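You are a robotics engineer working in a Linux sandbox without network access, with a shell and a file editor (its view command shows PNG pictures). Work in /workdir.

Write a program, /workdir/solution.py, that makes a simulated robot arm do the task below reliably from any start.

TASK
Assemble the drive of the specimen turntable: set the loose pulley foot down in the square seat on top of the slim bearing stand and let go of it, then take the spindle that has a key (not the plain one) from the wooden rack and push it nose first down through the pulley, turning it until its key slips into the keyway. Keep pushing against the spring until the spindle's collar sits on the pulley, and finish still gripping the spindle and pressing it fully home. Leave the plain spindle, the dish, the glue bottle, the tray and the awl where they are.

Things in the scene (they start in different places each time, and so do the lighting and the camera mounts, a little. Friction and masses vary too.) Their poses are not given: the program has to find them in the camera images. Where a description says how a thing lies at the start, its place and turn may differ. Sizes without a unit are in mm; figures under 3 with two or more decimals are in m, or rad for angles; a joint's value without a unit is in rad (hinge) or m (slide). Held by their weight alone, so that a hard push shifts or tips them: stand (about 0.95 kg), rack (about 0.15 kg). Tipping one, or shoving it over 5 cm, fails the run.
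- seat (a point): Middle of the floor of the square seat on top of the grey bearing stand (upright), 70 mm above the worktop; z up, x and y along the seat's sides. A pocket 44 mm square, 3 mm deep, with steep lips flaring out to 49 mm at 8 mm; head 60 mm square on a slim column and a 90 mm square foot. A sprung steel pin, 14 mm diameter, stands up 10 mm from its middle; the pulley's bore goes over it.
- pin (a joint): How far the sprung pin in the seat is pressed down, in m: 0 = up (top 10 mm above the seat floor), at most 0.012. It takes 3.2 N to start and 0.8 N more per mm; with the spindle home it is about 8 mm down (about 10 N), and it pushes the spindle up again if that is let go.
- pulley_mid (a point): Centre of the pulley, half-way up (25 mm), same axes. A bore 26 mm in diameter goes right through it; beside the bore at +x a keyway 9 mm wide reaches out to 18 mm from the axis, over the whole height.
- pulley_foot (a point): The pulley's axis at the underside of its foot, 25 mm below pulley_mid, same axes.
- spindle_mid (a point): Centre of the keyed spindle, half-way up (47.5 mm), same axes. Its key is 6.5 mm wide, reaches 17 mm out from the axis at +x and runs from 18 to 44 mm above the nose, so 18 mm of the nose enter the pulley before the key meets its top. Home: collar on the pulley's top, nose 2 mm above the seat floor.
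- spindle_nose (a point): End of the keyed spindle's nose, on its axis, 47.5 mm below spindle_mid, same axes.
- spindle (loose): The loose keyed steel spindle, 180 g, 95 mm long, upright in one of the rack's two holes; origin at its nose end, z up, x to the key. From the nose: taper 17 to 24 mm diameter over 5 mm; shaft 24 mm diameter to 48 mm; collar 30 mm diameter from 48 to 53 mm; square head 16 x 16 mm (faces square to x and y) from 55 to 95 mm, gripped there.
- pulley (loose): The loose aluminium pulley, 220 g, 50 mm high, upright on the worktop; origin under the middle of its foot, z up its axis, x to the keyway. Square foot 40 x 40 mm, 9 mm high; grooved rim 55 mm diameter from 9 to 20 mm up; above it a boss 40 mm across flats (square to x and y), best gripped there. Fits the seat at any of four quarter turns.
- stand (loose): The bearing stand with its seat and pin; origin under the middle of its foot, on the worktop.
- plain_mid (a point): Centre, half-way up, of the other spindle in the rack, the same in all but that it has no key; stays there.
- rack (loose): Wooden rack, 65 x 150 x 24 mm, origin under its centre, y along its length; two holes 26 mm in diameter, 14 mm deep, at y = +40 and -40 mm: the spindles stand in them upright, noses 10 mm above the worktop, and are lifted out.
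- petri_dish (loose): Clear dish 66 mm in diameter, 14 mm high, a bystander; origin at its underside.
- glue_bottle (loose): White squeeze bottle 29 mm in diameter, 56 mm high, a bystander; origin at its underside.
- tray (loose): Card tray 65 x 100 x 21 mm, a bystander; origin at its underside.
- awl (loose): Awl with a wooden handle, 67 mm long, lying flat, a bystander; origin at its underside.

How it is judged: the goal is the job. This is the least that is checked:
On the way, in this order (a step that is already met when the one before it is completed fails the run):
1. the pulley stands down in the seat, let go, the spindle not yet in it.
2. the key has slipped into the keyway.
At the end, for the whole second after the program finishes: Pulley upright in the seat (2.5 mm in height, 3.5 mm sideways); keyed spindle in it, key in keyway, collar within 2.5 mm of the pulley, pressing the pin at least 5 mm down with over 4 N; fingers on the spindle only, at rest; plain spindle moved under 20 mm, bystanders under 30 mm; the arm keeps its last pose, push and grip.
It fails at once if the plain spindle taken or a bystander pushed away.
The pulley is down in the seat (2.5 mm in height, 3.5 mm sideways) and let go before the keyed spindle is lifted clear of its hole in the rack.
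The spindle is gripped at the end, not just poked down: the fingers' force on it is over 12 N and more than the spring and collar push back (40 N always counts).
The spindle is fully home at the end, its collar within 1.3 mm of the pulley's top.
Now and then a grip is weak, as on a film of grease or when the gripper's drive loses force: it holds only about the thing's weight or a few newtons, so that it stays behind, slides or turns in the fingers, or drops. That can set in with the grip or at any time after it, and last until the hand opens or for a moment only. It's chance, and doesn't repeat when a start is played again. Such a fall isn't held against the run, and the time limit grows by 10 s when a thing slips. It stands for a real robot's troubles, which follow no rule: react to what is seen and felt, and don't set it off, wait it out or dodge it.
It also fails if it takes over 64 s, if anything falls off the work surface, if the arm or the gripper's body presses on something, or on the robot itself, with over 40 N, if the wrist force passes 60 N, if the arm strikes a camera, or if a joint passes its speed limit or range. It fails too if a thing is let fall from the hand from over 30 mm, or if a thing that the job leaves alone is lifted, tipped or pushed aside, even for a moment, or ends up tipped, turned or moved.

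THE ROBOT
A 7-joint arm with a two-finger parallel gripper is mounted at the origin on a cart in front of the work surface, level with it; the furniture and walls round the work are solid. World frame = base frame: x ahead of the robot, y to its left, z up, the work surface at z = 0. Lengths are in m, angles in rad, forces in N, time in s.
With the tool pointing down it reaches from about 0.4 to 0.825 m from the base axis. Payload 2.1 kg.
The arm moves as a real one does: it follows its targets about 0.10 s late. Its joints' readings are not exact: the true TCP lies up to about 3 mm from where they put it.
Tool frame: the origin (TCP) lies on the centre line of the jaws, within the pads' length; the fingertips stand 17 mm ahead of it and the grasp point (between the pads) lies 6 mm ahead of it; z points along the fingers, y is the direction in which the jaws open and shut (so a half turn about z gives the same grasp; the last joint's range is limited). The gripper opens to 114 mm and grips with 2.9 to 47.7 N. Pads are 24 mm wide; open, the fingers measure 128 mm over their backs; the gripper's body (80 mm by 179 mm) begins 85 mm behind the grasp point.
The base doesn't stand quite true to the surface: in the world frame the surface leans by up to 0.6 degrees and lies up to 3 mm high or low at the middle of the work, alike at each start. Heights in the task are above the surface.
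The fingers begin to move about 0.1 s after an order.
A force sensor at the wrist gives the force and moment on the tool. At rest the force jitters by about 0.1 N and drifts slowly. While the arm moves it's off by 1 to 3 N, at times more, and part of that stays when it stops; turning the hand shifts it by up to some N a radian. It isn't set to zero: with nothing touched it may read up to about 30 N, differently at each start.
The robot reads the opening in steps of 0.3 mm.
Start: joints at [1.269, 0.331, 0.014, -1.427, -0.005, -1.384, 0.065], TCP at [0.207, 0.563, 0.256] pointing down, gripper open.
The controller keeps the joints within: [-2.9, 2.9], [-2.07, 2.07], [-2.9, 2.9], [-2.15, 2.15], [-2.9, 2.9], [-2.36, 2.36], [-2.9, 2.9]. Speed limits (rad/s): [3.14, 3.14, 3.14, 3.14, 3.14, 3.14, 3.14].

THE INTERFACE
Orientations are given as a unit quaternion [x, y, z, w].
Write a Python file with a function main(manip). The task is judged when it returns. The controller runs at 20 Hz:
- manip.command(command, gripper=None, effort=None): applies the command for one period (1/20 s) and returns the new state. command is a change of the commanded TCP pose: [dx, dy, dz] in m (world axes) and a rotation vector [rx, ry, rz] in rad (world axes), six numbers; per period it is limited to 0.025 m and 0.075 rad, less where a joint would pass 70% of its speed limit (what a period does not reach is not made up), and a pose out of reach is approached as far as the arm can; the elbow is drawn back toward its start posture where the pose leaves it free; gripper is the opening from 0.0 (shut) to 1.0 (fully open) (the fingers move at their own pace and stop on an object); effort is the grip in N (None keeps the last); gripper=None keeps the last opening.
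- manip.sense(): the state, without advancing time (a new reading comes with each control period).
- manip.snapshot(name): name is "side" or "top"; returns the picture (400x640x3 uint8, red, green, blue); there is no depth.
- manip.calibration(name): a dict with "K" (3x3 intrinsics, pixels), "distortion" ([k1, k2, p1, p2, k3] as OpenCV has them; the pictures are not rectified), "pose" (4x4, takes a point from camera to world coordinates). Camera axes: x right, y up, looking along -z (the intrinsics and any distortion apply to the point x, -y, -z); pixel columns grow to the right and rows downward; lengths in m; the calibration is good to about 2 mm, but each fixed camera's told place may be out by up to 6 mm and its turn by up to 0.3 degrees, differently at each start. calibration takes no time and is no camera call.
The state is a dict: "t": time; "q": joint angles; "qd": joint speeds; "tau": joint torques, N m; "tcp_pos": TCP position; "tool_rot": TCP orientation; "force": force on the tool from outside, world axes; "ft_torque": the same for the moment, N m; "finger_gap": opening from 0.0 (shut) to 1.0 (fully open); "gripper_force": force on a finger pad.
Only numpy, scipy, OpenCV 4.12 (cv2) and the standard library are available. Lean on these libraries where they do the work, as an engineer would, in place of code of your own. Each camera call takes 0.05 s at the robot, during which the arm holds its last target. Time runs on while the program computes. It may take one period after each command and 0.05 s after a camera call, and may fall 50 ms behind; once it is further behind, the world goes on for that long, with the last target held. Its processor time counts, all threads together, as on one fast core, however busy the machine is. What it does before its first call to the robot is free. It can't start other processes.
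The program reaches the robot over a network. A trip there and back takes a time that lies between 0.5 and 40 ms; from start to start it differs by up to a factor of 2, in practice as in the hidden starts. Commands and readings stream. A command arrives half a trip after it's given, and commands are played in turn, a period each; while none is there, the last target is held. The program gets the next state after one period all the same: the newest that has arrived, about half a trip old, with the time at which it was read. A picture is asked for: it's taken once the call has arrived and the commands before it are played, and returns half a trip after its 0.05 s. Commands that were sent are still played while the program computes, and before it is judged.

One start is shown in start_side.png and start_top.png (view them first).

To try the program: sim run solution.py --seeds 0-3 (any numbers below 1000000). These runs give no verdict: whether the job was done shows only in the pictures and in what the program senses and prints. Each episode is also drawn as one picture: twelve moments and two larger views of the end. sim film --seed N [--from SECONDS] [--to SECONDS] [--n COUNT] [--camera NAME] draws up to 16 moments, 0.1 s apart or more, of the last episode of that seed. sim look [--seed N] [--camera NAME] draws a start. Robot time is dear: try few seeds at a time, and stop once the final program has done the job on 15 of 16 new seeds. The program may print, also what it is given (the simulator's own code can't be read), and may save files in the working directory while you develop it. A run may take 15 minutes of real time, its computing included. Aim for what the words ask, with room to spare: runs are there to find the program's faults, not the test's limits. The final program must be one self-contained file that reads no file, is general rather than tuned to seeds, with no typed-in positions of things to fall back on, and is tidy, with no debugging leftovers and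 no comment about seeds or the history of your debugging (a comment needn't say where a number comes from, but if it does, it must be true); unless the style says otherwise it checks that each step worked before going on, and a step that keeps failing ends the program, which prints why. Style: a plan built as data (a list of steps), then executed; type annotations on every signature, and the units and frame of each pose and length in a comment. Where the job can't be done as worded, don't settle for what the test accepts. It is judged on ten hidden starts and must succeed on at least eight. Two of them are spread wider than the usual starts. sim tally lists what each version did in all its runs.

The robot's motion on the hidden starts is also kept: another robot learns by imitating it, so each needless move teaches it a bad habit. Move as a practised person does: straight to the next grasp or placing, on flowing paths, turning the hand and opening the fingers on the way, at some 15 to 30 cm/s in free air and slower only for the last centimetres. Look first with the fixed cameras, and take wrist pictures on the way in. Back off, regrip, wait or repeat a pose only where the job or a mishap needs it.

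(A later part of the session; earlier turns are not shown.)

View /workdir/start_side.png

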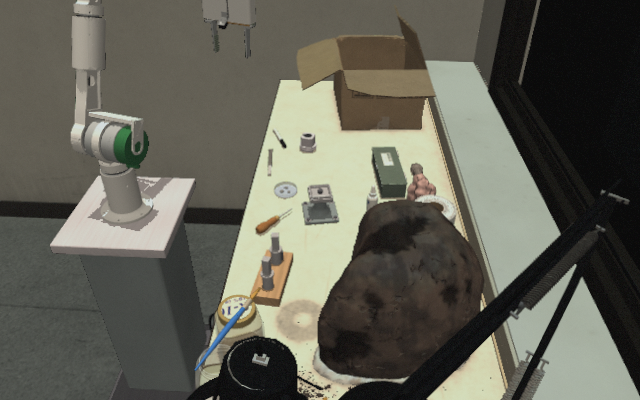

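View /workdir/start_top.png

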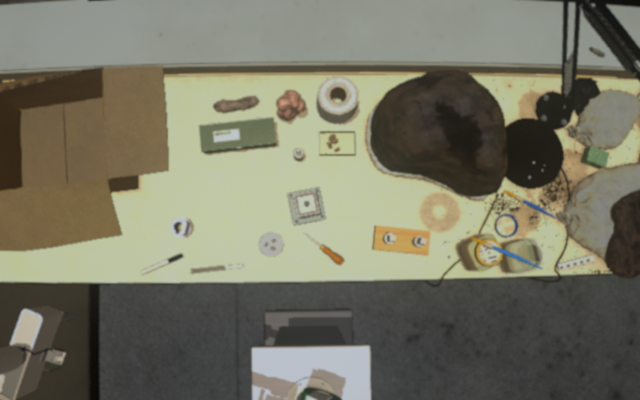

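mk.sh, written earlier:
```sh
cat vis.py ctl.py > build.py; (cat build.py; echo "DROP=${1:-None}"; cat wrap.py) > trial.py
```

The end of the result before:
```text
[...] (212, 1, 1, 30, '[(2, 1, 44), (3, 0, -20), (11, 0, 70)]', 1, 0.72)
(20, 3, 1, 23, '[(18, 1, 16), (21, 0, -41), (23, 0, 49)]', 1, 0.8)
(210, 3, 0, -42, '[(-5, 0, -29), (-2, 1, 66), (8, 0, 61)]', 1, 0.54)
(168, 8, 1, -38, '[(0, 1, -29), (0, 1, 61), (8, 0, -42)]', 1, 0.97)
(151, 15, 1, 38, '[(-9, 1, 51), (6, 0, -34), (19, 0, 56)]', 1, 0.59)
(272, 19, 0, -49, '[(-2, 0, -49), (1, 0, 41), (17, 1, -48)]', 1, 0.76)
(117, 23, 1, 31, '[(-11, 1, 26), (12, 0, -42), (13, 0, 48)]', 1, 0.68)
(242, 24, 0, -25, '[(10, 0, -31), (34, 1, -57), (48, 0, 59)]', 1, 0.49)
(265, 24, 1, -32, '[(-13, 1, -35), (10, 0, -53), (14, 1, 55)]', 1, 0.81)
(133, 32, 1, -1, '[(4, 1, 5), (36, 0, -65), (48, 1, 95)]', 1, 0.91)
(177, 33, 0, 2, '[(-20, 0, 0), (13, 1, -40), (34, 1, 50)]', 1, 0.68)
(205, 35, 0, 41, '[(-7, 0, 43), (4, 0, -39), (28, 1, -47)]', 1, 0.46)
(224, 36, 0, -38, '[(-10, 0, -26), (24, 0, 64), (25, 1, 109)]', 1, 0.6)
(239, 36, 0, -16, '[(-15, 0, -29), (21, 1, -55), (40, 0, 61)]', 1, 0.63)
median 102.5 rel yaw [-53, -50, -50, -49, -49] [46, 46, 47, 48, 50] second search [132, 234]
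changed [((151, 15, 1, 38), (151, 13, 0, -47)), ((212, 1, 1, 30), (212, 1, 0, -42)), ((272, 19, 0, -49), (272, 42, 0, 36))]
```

```bash
cd /workdir && ls && cat mk.sh && wc -l vis.py ctl.py wrap.py && cat vis.py
```

```bash
cd /workdir && cat ctl.py
```

```bash
cd /workdir && cat wrap.py t13.py; diff vis.py vis0.py
```

```text
build.py
ctl.py
data
dev.py
ends.py
ev.py
grab.py
keep
kin.py
lg.py
logs
looks
m2.py
m3.py
mk.sh
mont.py
o.txt
pics
probe.py
probe2.py
pv.py
reg.py
start_side.png
start_top.png
stub.py
t1.py
t10.py
t11.py
t12.py
t13.py
t14.py
t15.py
t2.py
t3.py
t4.py
t5.py
t6.py
t7.py
t8.py
t9.py
trial.py
vis.py
vis0.py
wrap.py
zoom.py
cat vis.py ctl.py > build.py; (cat build.py; echo "DROP=${1:-None}"; cat wrap.py) > trial.py
  770 vis.py
  553 ctl.py
   28 wrap.py
 1351 total
from __future__ import annotations

from collections import Counter
from dataclasses import dataclass, field
from typing import Any, Callable, Iterable, Sequence

import cv2
import numpy as np
from scipy.optimize import least_squares
from scipy.spatial.transform import Rotation

cv2.setNumThreads(1)
Array = np.ndarray
QUARTER = np.pi / 2

# Part sizes in m; heights are above the part's own origin.
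SEAT_FLOOR, SEAT_LIP = 0.070, 0.078
PULLEY_TOP = 0.050
SPINDLE_TOP, KEY_START, COLLAR = 0.095, 0.018, 0.048
PIN_DEPTH = 0.040  # from the seated pulley's top down to the sprung pin
RACK_TOP, RACK_FLOOR, RACK_PITCH = 0.024, 0.010, 0.040
FINGERTIP, FULL_OPENING = 0.017, 0.114  # m: fingertips ahead of the TCP; jaws fully open


def wrap(angle: float, period: float = 2 * np.pi) -> float:
    """The angle nearest to zero that equals `angle` modulo `period` (rad)."""
    return (angle + period / 2) % period - period / 2


def turn(yaw: float) -> Array:
    """Plane rotation matrix for `yaw` (rad)."""
    c, s = np.cos(yaw), np.sin(yaw)
    return np.array([[c, -s], [s, c]])


# ---------------------------------------------------------------- cameras

@dataclass
class Camera:
    K: Array           # px
    distortion: Array
    pose: Array        # camera to world, m
    blur: float        # sigma of the lens blur, px

    @property
    def eye(self) -> Array:
        """Where the camera is (world, m)."""
        return self.pose[:3, 3]

    def project(self, points: Array) -> Array:
        """World points (n x 3, m) to pixels (n x 2)."""
        local = (np.atleast_2d(points) - self.eye) @ self.pose[:3, :3]
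        x, y = -local[:, 0] / local[:, 2], local[:, 1] / local[:, 2]
        k1, k2, p1, p2, k3 = self.distortion
        r2 = x * x + y * y
        radial = 1 + r2 * (k1 + r2 * (k2 + r2 * k3))
        u = x * radial + 2 * p1 * x * y + p2 * (r2 + 2 * x * x)
        v = y * radial + 2 * p2 * x * y + p1 * (r2 + 2 * y * y)
        return np.column_stack([u, v]) * np.diag(self.K)[:2] + self.K[:2, 2]


@dataclass
class View:
    camera: Camera
    image: Array       # RGB, 0..255


# ---------------------------------------------------------------- drawings of the parts

def disc(diameter: float) -> Array:
    """Anticlockwise outline (m) of a circle about the origin."""
    a = np.linspace(0, 2 * np.pi, 20, endpoint=False)
    return diameter / 2 * np.column_stack([np.cos(a), np.sin(a)])


def box(dx: float, dy: float, bevel: float = 0.0) -> Array:
    """Anticlockwise outline (m) of a rectangle about the origin, its corners cut by `bevel`."""
    x, y = dx / 2, dy / 2
    half = [(x, y - bevel), (x - bevel, y), (bevel - x, y), (-x, y - bevel)] if bevel else [(x, y), (-x, y)]
    return np.vstack([half, np.negative(half)])


def place(outline: Array, pose: Sequence[float]) -> Array:
    """Outline in a part's frame to the world; pose is x, y (m), yaw (rad) in the world."""
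    return outline @ turn(pose[2]).T + pose[:2]


def at(outline: Array, z: float) -> Array:
    """Outline (m) as points in space at height z (m)."""
    points = np.empty((len(outline), 3))
    points[:, :2], points[:, 2] = outline, z
    return points


Paint = str | dict[str, float]  # the name of a colour, or a weighted sum of such


@dataclass
class Drawing:
    """Convex patches in the world (m) as seen from `eye`, painted in turn."""
    eye: Array              # world, m
    light: Sequence[float]  # a shadow's shift in world x, y per unit of height
    patches: list[tuple[Array, Paint, tuple[int, ...]]] = field(default_factory=list)

    def patch(self, points: Array, paint: Paint, within: tuple[int, ...] = ()) -> int:
        """Add a patch, clipped to the patches `within` (0: the background); returns its number."""
        self.patches.append((points, paint, within))
        return len(self.patches)

    def solids(self) -> list[Array]:
        """The patches that make up the outline of what is drawn."""
        return [points for points, _, within in self.patches if not within]

    def prism(self, outline: Array, z0: float, z1: float, side: Paint, top: Paint) -> int:
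        """Add an upright prism between heights z0 and z1 (m); returns its top's number."""
        self.patch(np.vstack([at(outline, z0), at(outline, z1)]), side)
        return self.patch(at(outline, z1), top)

    def metal(self, outline: Array, z0: float, z1: float, tint: float = 1.0) -> int:
        """A prism of metal, `tint` times as bright as steel, its sides lit as they face the lamp."""
        self.patch(np.vstack([at(outline, z0), at(outline, z1)]), {"side": tint})
        edges = np.roll(outline, -1, axis=0) - outline
        normals = edges[:, ::-1] * (1, -1) / np.linalg.norm(edges, axis=1, keepdims=True)
        lit = -normals @ self.light / np.hypot(1, np.linalg.norm(self.light))
        for i in np.flatnonzero((lit > 0.08) & (((self.eye[:2] - outline) * normals).sum(1) > 0.05)):
            ends = np.array([outline[i], outline[i] + edges[i]])
            self.patch(np.vstack([at(ends, z0), at(ends, z1)]), {"side": tint, "lamp": tint * lit[i]})
        return self.patch(at(outline, z1), {"top": tint})

    def shadow(self, casters: Iterable[tuple[Array, float, float]], z: float, on: int,
               paint: str) -> None:
        """Add the shadows of prisms (outline, z0, z1) on the level patch `on` at height z (m)."""
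        light = np.asarray(self.light)
        for outline, z0, z1 in casters:
            ends = [outline + light * (h - z) for h in (z0, z1)]
            self.patch(at(np.vstack(ends), z), paint, (on,))


def draw_stand(d: Drawing, pose: Array) -> None:
    """The stand at pose x, y (m), yaw (rad) in the world."""
    foot = place(box(0.090, 0.090, 0.003), pose), 0.0, 0.008
    column = place(disc(0.032), pose), 0.008, 0.060
    head = place(box(0.060, 0.060), pose), 0.060, SEAT_FLOOR
    d.shadow([foot, column, head], 0.0, 0, "shade")
    top = d.prism(*foot, "side", "foot")
    d.shadow([column, head], foot[2], top, "foot shade")
    for corner in box(0.072, 0.072):
        d.prism(place(disc(0.008) + corner, pose), foot[2], foot[2] + 0.005, "dark", "pin")
    d.prism(*column, "side", "side")
    d.prism(*head, "head side", "ledge")
    d.prism(place(box(0.054, 0.054), pose), SEAT_FLOOR, SEAT_LIP, "head side", "lip")
    wall = d.patch(at(place(box(0.049, 0.049), pose), SEAT_LIP), "wall")
    d.patch(at(place(box(0.044, 0.044), pose), SEAT_FLOOR), "floor", (wall,))
    d.prism(place(disc(0.014), pose), SEAT_FLOOR, SEAT_FLOOR + 0.010, "dark", "pin")


def draw_pulley(d: Drawing, pose: Array, z: float = 0.0) -> None:
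    """The pulley at pose x, y (m), yaw (rad) in the world, its foot at height z (m)."""
    foot = place(box(0.040, 0.040, 0.005), pose), z, z + 0.009
    rim = place(disc(0.055), pose), z + 0.009, z + 0.020
    boss = place(box(0.040, 0.040, 0.006), pose), z + 0.020, z + PULLEY_TOP
    d.shadow([rim, boss], z, 0, "shade")
    d.prism(*foot, "rim side", "rim side")
    top = d.prism(*rim, "rim side", "top")
    d.shadow([boss], rim[2], top, "rim shade")
    d.metal(*boss)
    holes = [place(disc(0.026), pose), place(box(0.010, 0.009) + (0.013, 0), pose)]
    walls = tuple(d.patch(at(hole, boss[2]), "dark") for hole in holes)
    for hole in holes:
        d.patch(at(hole, z), "through", walls)


def spindle_prisms(pose: Array, z: float) -> list[tuple[Array, float, float]]:
    """Shaft, collar and head of a spindle at pose x, y (m), yaw (rad), its nose at height z (m)."""
    ground = RACK_TOP if z < SEAT_FLOOR else SEAT_FLOOR + PULLEY_TOP  # what it stands in hides the rest
    return [(place(disc(0.024), pose), ground, z + COLLAR),
            (place(disc(0.030), pose), z + COLLAR, z + 0.053),
            (place(box(0.016, 0.016), pose), z + 0.053, z + SPINDLE_TOP)]


def draw_spindle(d: Drawing, pose: Array, z: float, key_tint: float | None = None) -> None:
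    """A spindle at world pose x, y (m), yaw (rad), its nose at height z (m); plain if no `key_tint`."""
    shaft, collar, head = spindle_prisms(pose, z)
    key = place(box(0.0055, 0.0065) + (0.01425, 0), pose), max(z + KEY_START, shaft[1]), z + 0.044
    key_in_front = turn(pose[2])[:, 0] @ (d.eye[:2] - pose[:2]) > 0
    if key_tint and not key_in_front:
        d.metal(*key, key_tint)
    d.metal(*shaft)
    if key_tint and key_in_front:
        d.metal(*key, key_tint)
    top = d.metal(*collar)
    d.shadow([head], collar[2], top, "side")
    d.metal(*head)


def rack_holes(pose: Array) -> Array:
    """World x, y (m) of the two holes of a rack at pose x, y (m), yaw (rad)."""
    return place(np.array([[0, RACK_PITCH], [0, -RACK_PITCH]]), pose)


def draw_rack(d: Drawing, pose: Array, spindles: Array | None = None,
              key_tints: Sequence[float | None] = (None, None)) -> None:
    """The rack and its spindles (n x 3); poses are x, y (m), yaw (rad) in the world."""
    if spindles is None:
        spindles = np.column_stack([rack_holes(pose), [pose[2] + 0.4] * 2])
    block = place(box(0.065, 0.150), pose), 0.0, RACK_TOP
    casters = [prism for s in spindles for prism in spindle_prisms(s, RACK_FLOOR)]
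    d.shadow([block] + casters, 0.0, 0, "shade")
    top = d.prism(*block, "wood side", "wood")
    d.shadow(casters, RACK_TOP, top, "wood shade")
    for i in np.argsort(-np.linalg.norm(spindles[:, :2] - d.eye[:2], axis=1)):
        draw_spindle(d, spindles[i], RACK_FLOOR, key_tints[i])


# ---------------------------------------------------------------- comparing drawings with pictures

Painter = Callable[[Drawing, Array], None]  # draws a part at a world pose: x, y (m), yaw (rad)
SUBPIXELS = 4


def coverage(drawing: Drawing, camera: Camera, corner: Array, size: Array) -> dict[str, Array]:
    """Share of each pixel that each paint covers, in a window at `corner` of `size` (px)."""
    pixels = camera.project(np.vstack([points for points, _, _ in drawing.patches]))
    pixels = (pixels - corner + 0.5) * SUBPIXELS - 0.5
    # OpenCV paints a polygon's border too, so each patch is drawn in by that much first.
    counts = [len(points) for points, _, _ in drawing.patches]
    firsts = np.cumsum([0] + counts[:-1])
    low, high = (np.repeat(f.reduceat(pixels, firsts), counts, axis=0) for f in (np.minimum, np.maximum))
    pixels -= 0.6 * (2 * pixels - low - high) / np.maximum(high - low, 2)
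    pixels = np.round(pixels * 16).astype(np.int32)
    canvas = np.zeros(size[::-1] * SUBPIXELS, np.uint8)
    shares = {"background": np.zeros(256, np.uint8)}
    shares["background"][0] = 255
    first = 0
    for number, (points, paint, within) in enumerate(drawing.patches, 1):
        hull = cv2.convexHull(pixels[first:first + len(points)])
        first += len(points)
        if within:
            stencil = cv2.fillConvexPoly(np.zeros_like(canvas), hull, 1, shift=4).view(bool)
            for under in within:
                np.putmask(canvas, stencil & (canvas == under), number)
        else:
            cv2.fillConvexPoly(canvas, hull, number, shift=4)
        for name, weight in ({paint: 1.0} if isinstance(paint, str) else paint).items():
            shares.setdefault(name, np.zeros(256, np.uint8))[number] = 255 * weight
    small = (cv2.resize(cv2.LUT(canvas, table), tuple(size), interpolation=cv2.INTER_AREA)
             for table in shares.values())
    return {paint: cv2.GaussianBlur(layer.astype(np.float32) / 255, (0, 0), camera.blur)
            for paint, layer in zip(shares, small)}


class Window:
    """The pixels of one view on and round a drawing, for comparing similar drawings with."""



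    WEIGHING = (2.5 * np.eye(3) - 0.5) / 14

    def __init__(self, view: View, shown: Sequence[Array], hidden: Sequence[Array], margin: int) -> None:
        """Takes the pixels within `margin` (px) of the convex solids `shown`, but not `hidden`."""
        self.camera = view.camera
        pixels = view.camera.project(np.vstack(shown))
        limit = np.array(view.image.shape[1::-1])
        self.corner = np.clip(pixels.min(0).astype(int) - margin - 1, 0, limit - 8)
        self.size = np.clip(pixels.max(0).astype(int) + margin + 3, self.corner + 8, limit) - self.corner
        (u, v), (w, h) = self.corner, self.size
        self.mask = self.silhouette(shown, margin) & ~self.silhouette(hidden, 1)
        self.seen = view.image[v:v + h, u:u + w][self.mask].astype(np.float32)

    def silhouette(self, solids: Sequence[Array], margin: int) -> Array:
        mask = np.zeros(self.size[::-1], np.uint8)
        for points in solids:
            pixels = np.round(self.camera.project(points) - self.corner).astype(np.int32)
            cv2.fillConvexPoly(mask, cv2.convexHull(pixels), 1)
        return cv2.dilate(mask, cv2.getStructuringElement(cv2.MORPH_ELLIPSE, (2 * margin + 1,) * 2)) > 0

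    def residual(self, drawing: Drawing) -> Array:
        """Robust colour differences of the pixels, with each paint given its best colour."""
        layers = coverage(drawing, self.camera, self.corner, self.size)
        shares = np.column_stack([layer[self.mask] for layer in layers.values()])
        ridge = 0.02 * np.eye(len(layers))
        weight = np.ones((len(shares), 1), np.float32)
        for _ in range(2):
            weighted = (shares * weight).T
            colours = np.linalg.solve(weighted @ shares + ridge, weighted @ self.seen + 0.02 * 100)
            error = (shares @ colours - self.seen) @ self.WEIGHING
            squared = (error * error).mean(1, keepdims=True) + 1e-9
            weight = 1 / (1 + squared)
        self.colours = dict(zip(layers, colours))
        return (error * np.sqrt(np.log1p(squared) / squared / 3)).ravel()


def refine(residual: Callable[[Array], Array], start: Array, steps: Sequence[float],
           rounds: int = 5) -> Array:
    """Least squares from `start`, with derivatives taken over `steps` (in the unknowns' units)."""
    last: dict[str, Array] = {}

    def scaled(x: Array) -> Array:
        last["r"] = residual(start + (x - 1) * steps)
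        return last["r"]

    def jacobian(x: Array) -> Array:
        here = last["r"]
        last["sign"] = sign = -last.get("sign", -1)
        return np.column_stack([(scaled(x + sign * e) - here) * sign for e in np.eye(len(x))])

    result = least_squares(scaled, np.ones(len(start)), jacobian, max_nfev=rounds, xtol=2e-2,
                           ftol=1e-3)
    return start + (result.x - 1) * steps


def drawn(painter: Painter, view: View, pose: Array, light: Sequence[float]) -> Drawing:
    drawing = Drawing(view.camera.eye, light)
    painter(drawing, pose)
< truncated lines 365-543 >
...TOP, 0.018, [0.3])
    outline = [(side, PULLEY_TOP, 0.026, yaws), (side, 0.035, 0.040, [0.3]), (top, PULLEY_TOP, 0.020, yaws)]
    # A shadow's edge across the pulley spoils its outline, but seldom the look of its bore.
    for cues, count in (([bore] + outline, 5), ([bore, (top, PULLEY_TOP, 0.020, turns(8, 2 * np.pi)[:, 2])], 15)):
        fits = min((rough_fits(poses[0]) for poses in search(draw_pulley, cues, taken, count)),
                   key=lambda fits: sum(fit.ratio("dark", "top") for fit in fits))
        shift_together(fits, turns(8, 2 * np.pi))
        shift_together(fits, around / 2)
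        for shifts in (turns(12, 2 * np.pi), turns(4, 2 * np.pi)):
            shift_together(fits, shifts)
            for fit in fits:
                fit.polish(0.06, light=fit is fits[0])
        print("DBG pulley",[round(f.ratio("dark","top"),2) for f in fits],[round(presence(f,nothing),2) for f in fits],round(1e3*np.linalg.norm((fits[1].pose-fits[0].pose-disagreement)[:2]),1))
        if all(fit.ratio("dark", "top") < 0.62 and presence(fit, nothing) > 0.33 for fit in fits):
            return fits
    return None


def find_rack(stand: Sequence[Fit]) -> tuple[Fit, Fit]:
    top, side = (fit.view for fit in stand)
    rough, = search(draw_rack, [(top, RACK_TOP, 0.075, np.arange(10) * np.pi / 10 - QUARTER)])[0]
    above = Fit(top, draw_rack, rough, stand[0].light)
    above.polish(0.02, rounds=6)
    above.polish(0.02, light=True, rounds=3)
    beside = Fit(side, draw_rack, above.pose + (stand[1].pose - stand[0].pose) * (1, 1, 0), above.light)
    beside.polish(light=True)
    return above, beside


def spindle_fit(rack: Fit, spindles: Array, hole: int, key_tint: float | None) -> Fit:
    """One of the `spindles` (2 x 3 world poses, m and rad) against the rack and its neighbour."""
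    def among_the_rest(d: Drawing, pose: Array) -> None:
        poses = spindles.copy()
        poses[hole] = pose
        draw_rack(d, rack.pose, poses, [key_tint if i == hole else None for i in range(2)])

    def alone(d: Drawing, pose: Array) -> None:
        draw_spindle(d, pose, RACK_FLOOR)

    return Fit(rack.view, among_the_rest, spindles[hole].copy(), rack.light, outline=alone)


def key_tints(darkness: float) -> tuple[float, float]:
    """The key's brightness over the shaft's in the top and side views, given the pulley's bore's."""
    return 0.65, float(np.clip(darkness + 0.07, 0.45, 0.8))


def find_keyed_spindle(rack: Sequence[Fit], darkness: float) -> tuple[list[Fit], list[float]]:
    """The keyed spindle in each view, and the quarter turns (rad) its key may be off by, in order.

    `darkness` is the brightness of dark steel over bright metal in the side view."""
    poses = [np.column_stack([rack_holes(fit.pose), np.zeros(2)]) for fit in rack]
    tints = key_tints(darkness)

    def fits_of(hole: int, keyed: bool) -> list[Fit]:
        return [spindle_fit(fit, both, hole, tint if keyed else None) for fit, both, tint in zip(rack, poses, tints)]

    def costs(fits: Sequence[Fit], yaws: Array) -> Array:
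        return np.array([sum(fit.cost(np.r_[fit.pose[:2], yaw]) for fit in fits) for yaw in yaws])

    for hole in np.argsort(poses[1][:, 1]):
        fits = fits_of(hole, False)
        shift_together(fits, turns(6, QUARTER))
        for fit, both in zip(fits, poses):
            fit.polish(0.12)
            both[hole] = fit.pose
    options = []
    for hole in range(2):
        near = np.radians([-8, 0, 8]) + poses[0][hole, 2] + wrap(poses[1][hole, 2] - poses[0][hole, 2], QUARTER) / 2
        plain = costs(fits_of(hole, False), near).min()
        keyed = fits_of(hole, True)
        for quarter in range(4):
            yaws = wrap(near + quarter * QUARTER)
            # Keys mostly face across the rack, away from the robot. A key turned out of sight
            # would fit either spindle, so other directions need stronger evidence.
            askew = np.abs(wrap(yaws - wrap(rack[0].pose[2], np.pi)))
            doubt = np.interp(np.degrees(askew), (52, 80), (0, 40))
            scores = costs(keyed, yaws) - plain + doubt
            options.append((scores.min(), hole, yaws[scores.argmin()]))
    options.sort()
    print('DBG key',[(round(a),b,round(c*57.3)) for a,b,c in options[:3]],round(min(a for a,b,c in options if b!=options[0][1])-options[0][0]),round(57.3*(options[0][2]-wrap(rack[0].pose[2], np.pi))))
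    _, hole, yaw = options[0]
    fits = fits_of(hole, True)
    for fit in fits:
        fit.pose[2] = yaw
        fit.polish(0.1, rounds=3)
    return fits, [wrap(round((other - yaw) / QUARTER) * QUARTER) for _, h, other in options if h == hole]


def overhang_room(top: View) -> Callable[[Array], float]:
    """Gives the distance (m) from world x, y points to the cardboard that overhangs the bench."""
    cells = np.round((SEARCH[1] - SEARCH[0]) / GRID).astype(int)
    plan = features(relative_to_worktop(plan_view(top.camera, top.image, SEARCH[0], cells, 0.22)))
    card = ((plan[..., 1] > 0.18) & (plan[..., 0] < 0.75)).astype(np.uint8)
    card = cv2.morphologyEx(card, cv2.MORPH_OPEN, np.ones((11, 11), np.uint8))
    room = (cv2.distanceTransform(1 - card, cv2.DIST_L2, 3) - cv2.distanceTransform(card, cv2.DIST_L2, 3)) * GRID

    def distance(points: Array) -> float:
        index = np.clip(np.round((points - SEARCH[0]) / GRID).astype(int), 0, cells - 1)
        return float(room[index[:, 0], index[:, 1]].min())

    return distance


# ---------------------------------------------------------------- looking again after a mishap

def nothing(d: Drawing) -> None:
    """Draws no more than a speck at the robot's base."""
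    d.patch(np.zeros((3, 3)), "shade")


def presence(fit: Fit, without: Callable[[Drawing], None]) -> float:
    """The share of the misfit of the drawing `without` a part that drawing the part removes."""
    drawing = Drawing(fit.view.camera.eye, fit.light)
    without(drawing)
    return 1 - fit.cost() / float(np.sum(fit.window.residual(drawing) ** 2))


def draw_assembly(d: Drawing, stand: Array, pulley: Array) -> None:
    """The stand with the pulley in its seat; poses are x, y (m), yaw (rad) in the world."""
    draw_stand(d, stand)
    draw_pulley(d, pulley, SEAT_FLOOR)


def find_pulley_on_stand(views: Sequence[View], stand: Sequence[Fit]) -> list[Fit] | None:
    """The pulley in each view if it is upright on top of the stand, as that was last fitted."""
    def fit_of(view: View, under: Fit) -> Fit:
        return Fit(view, lambda d, pose: draw_assembly(d, under.pose, pose), under.pose.copy(),
                   under.light, outline=lambda d, pose: draw_pulley(d, pose, SEAT_FLOOR))

    fits = [fit_of(view, under) for view, under in zip(views, stand)]
    for step in (0.004, 0.002):
        shift_together(fits, turns(4, 2 * np.pi))
        for fit in fits:
            shift_together([fit], AROUND * step)
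            fit.polish(0.06)
    seen = presence(fits[1], lambda d: draw_stand(d, stand[1].pose))
    print("DBG seated",seen,[np.linalg.norm(fit.pose[:2] - s.pose[:2]) for fit, s in zip(fits, stand)],fits[1].ratio("dark", "top"))
    return fits if seen > 0.25 and fits[1].ratio("dark", "top") < 0.7 else None


def fit_standing_spindle(view: View, xy: Array, z: float, light: Array, tint: float,
                         scenery: Callable[[Drawing], None]) -> Fit:
    """The keyed spindle at world x, y (m), its nose at height z (m), in what `scenery` draws."""
    def painter(d: Drawing, pose: Array) -> None:
        scenery(d)
        draw_spindle(d, pose, z, tint)

    return Fit(view, painter, np.r_[xy, 0.0], light,
               outline=lambda d, pose: draw_spindle(d, pose, z))


def find_spindle_again(views: Sequence[View], rack: Sequence[Fit], in_rack: Sequence[Fit],
                       stand: Sequence[Fit], keyway_yaw: float,
                       darkness: float) -> tuple[list[Fit], float] | None:
    """The keyed spindle in each view and its nose's height (m), if it stands in rack or pulley.

    `rack`, `in_rack` (the spindle) and `stand` are the earlier fits; `keyway_yaw` is in the world (rad)."""
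    def rack_scene(i: int) -> Callable[[Drawing], None]:
        plain = np.r_[2 * rack[i].pose[:2] - in_rack[i].pose[:2], 0.0]
        return lambda d: draw_rack(d, rack[i].pose, plain[None])

    def stand_scene(i: int) -> Callable[[Drawing], None]:
        pulley = np.r_[stand[i].pose[:2], keyway_yaw]
        return lambda d: draw_assembly(d, stand[i].pose, pulley)

    options = []
    for where, scene, z in [(in_rack, rack_scene, RACK_FLOOR)] + [
            (stand, stand_scene, SEAT_FLOOR + PULLEY_TOP - depth) for depth in (KEY_START, PIN_DEPTH)]:
        fits = [fit_standing_spindle(views[i], where[i].pose[:2], z, where[i].light, tint, scene(i))
                for i, tint in enumerate(key_tints(darkness))]
        for shifts in (AROUND * 0.003, AROUND * 0.0015, turns(24, 2 * np.pi)):
            shift_together(fits, shifts)
        for fit in fits:
            fit.polish(0.1)
        options.append((presence(fits[1], scene(1)), fits, z))
    print("DBG again",[(round(o[0],2),o[2],np.degrees([f.pose[2] for f in o[1]]).round()) for o in options])
    seen, fits, z = max(options, key=lambda option: option[0])
    return (fits, z) if seen > 0.25 else None


# ---------------------------------------------------------------- tying the cameras to the robot

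def hand_solids(tcp: Array, rotation: Rotation, opening: float) -> list[Array]:
    """The gripper's body, its top and the fingers, `opening` (m) apart, as world points (m)."""
    body = box(0.047, 0.179, 0.007)
    solids = [np.vstack([at(body, -0.100), at(body, -0.182)]), at(body, -0.182)]
    for sign in (1, -1):
        solids.append(np.vstack([at(box(0.024, thick) + (0, sign * (opening + thick) / 2), z)
                                 for thick, z in ((0.006, 0.014), (0.010, -0.083))]))
    return [rotation.apply(solid) + tcp for solid in solids]


def hand_shift(view: View, solids: Sequence[Array]) -> Array:
    """The shift (px) that lays the outlines of `hand_solids` on the picture's edges."""
    hulls = [cv2.convexHull(view.camera.project(solid).astype(np.float32)) for solid in solids]
    points, normals = [], []
    for index, hull in enumerate(hulls):
        for a, b in zip(hull[:, 0], np.roll(hull[:, 0], 1, axis=0)):
            length = np.linalg.norm(b - a)
            count = int(length / 1.5 + 0.5)
            for point in a + np.outer((np.arange(count) + 0.5) / max(count, 1), b - a):
                if index < 2 or cv2.pointPolygonTest(hulls[0], point.tolist(), True) < -3:
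                    points.append(point)
                    normals.append((b - a)[::-1] * (1, -1) / length)
    points, normals = np.array(points), np.array(normals, np.float32)
    slopes = [cv2.Scharr(view.image, cv2.CV_32F, *order, scale=1 / 32) for order in ((1, 0), (0, 1))]
    shift = np.zeros(2)
    for span, step in ((5.25, 0.75), (0.6, 0.15)):
        axis = np.arange(-span, span + step / 2, step)
        shifts = shift + np.stack(np.meshgrid(axis, axis), -1).reshape(-1, 2)
        where = (shifts[:, None] + points).astype(np.float32)
        across = sum(cv2.remap(slope, where, None, cv2.INTER_CUBIC) * normals[:, i, None]
                     for i, slope in enumerate(slopes))
        shift = shifts[np.sqrt(np.linalg.norm(across, axis=2) + 2).mean(1).argmax()]
    return shift


class Survey:
    """Bundle adjustment of the cameras, the worktop and the parts in the frame the robot reads.

    The hand, seen where the robot says it is, takes out the error of the told camera poses."""

    # Expected errors: each camera's place (m) and turn (rad); worktop height (m) and lean (rad).
    SPREAD = np.array(([0.003] * 3 + [0.0025] * 3) * 2 + [0.001, 0.003, 0.003])
    # Worktop height (m) at the middle of SEARCH and its slopes in x and y, from touching it.
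    WORKTOP = np.array([0.0031, 0.003, 0.0034])

    def __init__(self, cameras: Sequence[Camera]) -> None:
        self.cameras = cameras
        self.errors = np.zeros(len(self.SPREAD))         # in units of SPREAD
        self.parts: dict[str, tuple[float, Array]] = {}  # height (m) of a point; its pixel per view
        self.places: dict[str, Array] = {}               # world x, y (m)
        self.hands: list[tuple[Array, Array]] = []       # per view: world point (m), pixel

    def add_part(self, name: str, fits: Sequence[Fit], z: float) -> None:
        """Record where the views show a part's axis at height z (m) above the worktop."""
        self.parts[name] = z, np.vstack([fit.view.camera.project(np.r_[fit.pose[:2], z]) for fit in fits])
        self.places[name] = fits[0].pose[:2]

    def add_hand(self, views: Sequence[View], tcp: Array, rotation: Rotation, opening: float) -> None:
        """Record where the views show the hand, read to be at `tcp` (world, m)."""
        solids = hand_solids(tcp, rotation, opening)
        points = rotation.apply([[0, 0, -0.16], [0, 0, -0.10]]) + tcp
        self.hands.append((points, np.vstack([view.camera.project(point) + hand_shift(view, solids)
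                                              for view, point in zip(views, points)])))
        self.adjust()

    def worktop(self, xy: Array, errors: Array | None = None) -> Array:
        """World height (m) of the worktop at x, y (m)."""
        plane = self.WORKTOP + ((self.errors if errors is None else errors) * self.SPREAD)[12:]
        return plane[0] + (xy - SEARCH.mean(0)) @ plane[1:]

    def point(self, name: str, z: float) -> Array:
        """World point (m) on a part's axis, z (m) above the worktop."""
        return np.r_[self.places[name], self.worktop(self.places[name]) + z]

    def adjust(self) -> None:
        heights = np.array([z for z, _ in self.parts.values()])
        pixels = np.array([seen for _, seen in [*self.parts.values(), *self.hands]])
        noise = np.array([(0.15, 0.3)] * len(self.parts) + [(0.6, 0.25)] * len(self.hands))  # px

        def residual(x: Array) -> Array:
            errors, places = x[:15], x[15:].reshape(-1, 2) / 1000
            parts = np.column_stack([places, heights + self.worktop(places, errors)])
            misses = []
            for i, (camera, error) in enumerate(zip(self.cameras, (errors * self.SPREAD)[:12].reshape(2, 6))):
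                eye = camera.eye
                points = np.vstack([parts, *(hand[i] for hand, _ in self.hands)]) - eye - error[:3]
                points = points @ cv2.Rodrigues(error[3:])[0] + eye
                misses.append((camera.project(points) - pixels[:, i]) / noise[:, i, None])
            misses = np.ravel(misses)
            return np.r_[errors, misses / (1 + (misses / 2) ** 2) ** 0.35]

        start = np.r_[self.errors, np.ravel([self.places[name] for name in self.parts]) * 1000]
        x = least_squares(residual, start, method="lm", xtol=1e-5, ftol=1e-3).x
        self.errors = x[:15]
        self.places = dict(zip(self.parts, x[15:].reshape(-1, 2) / 1000))
```

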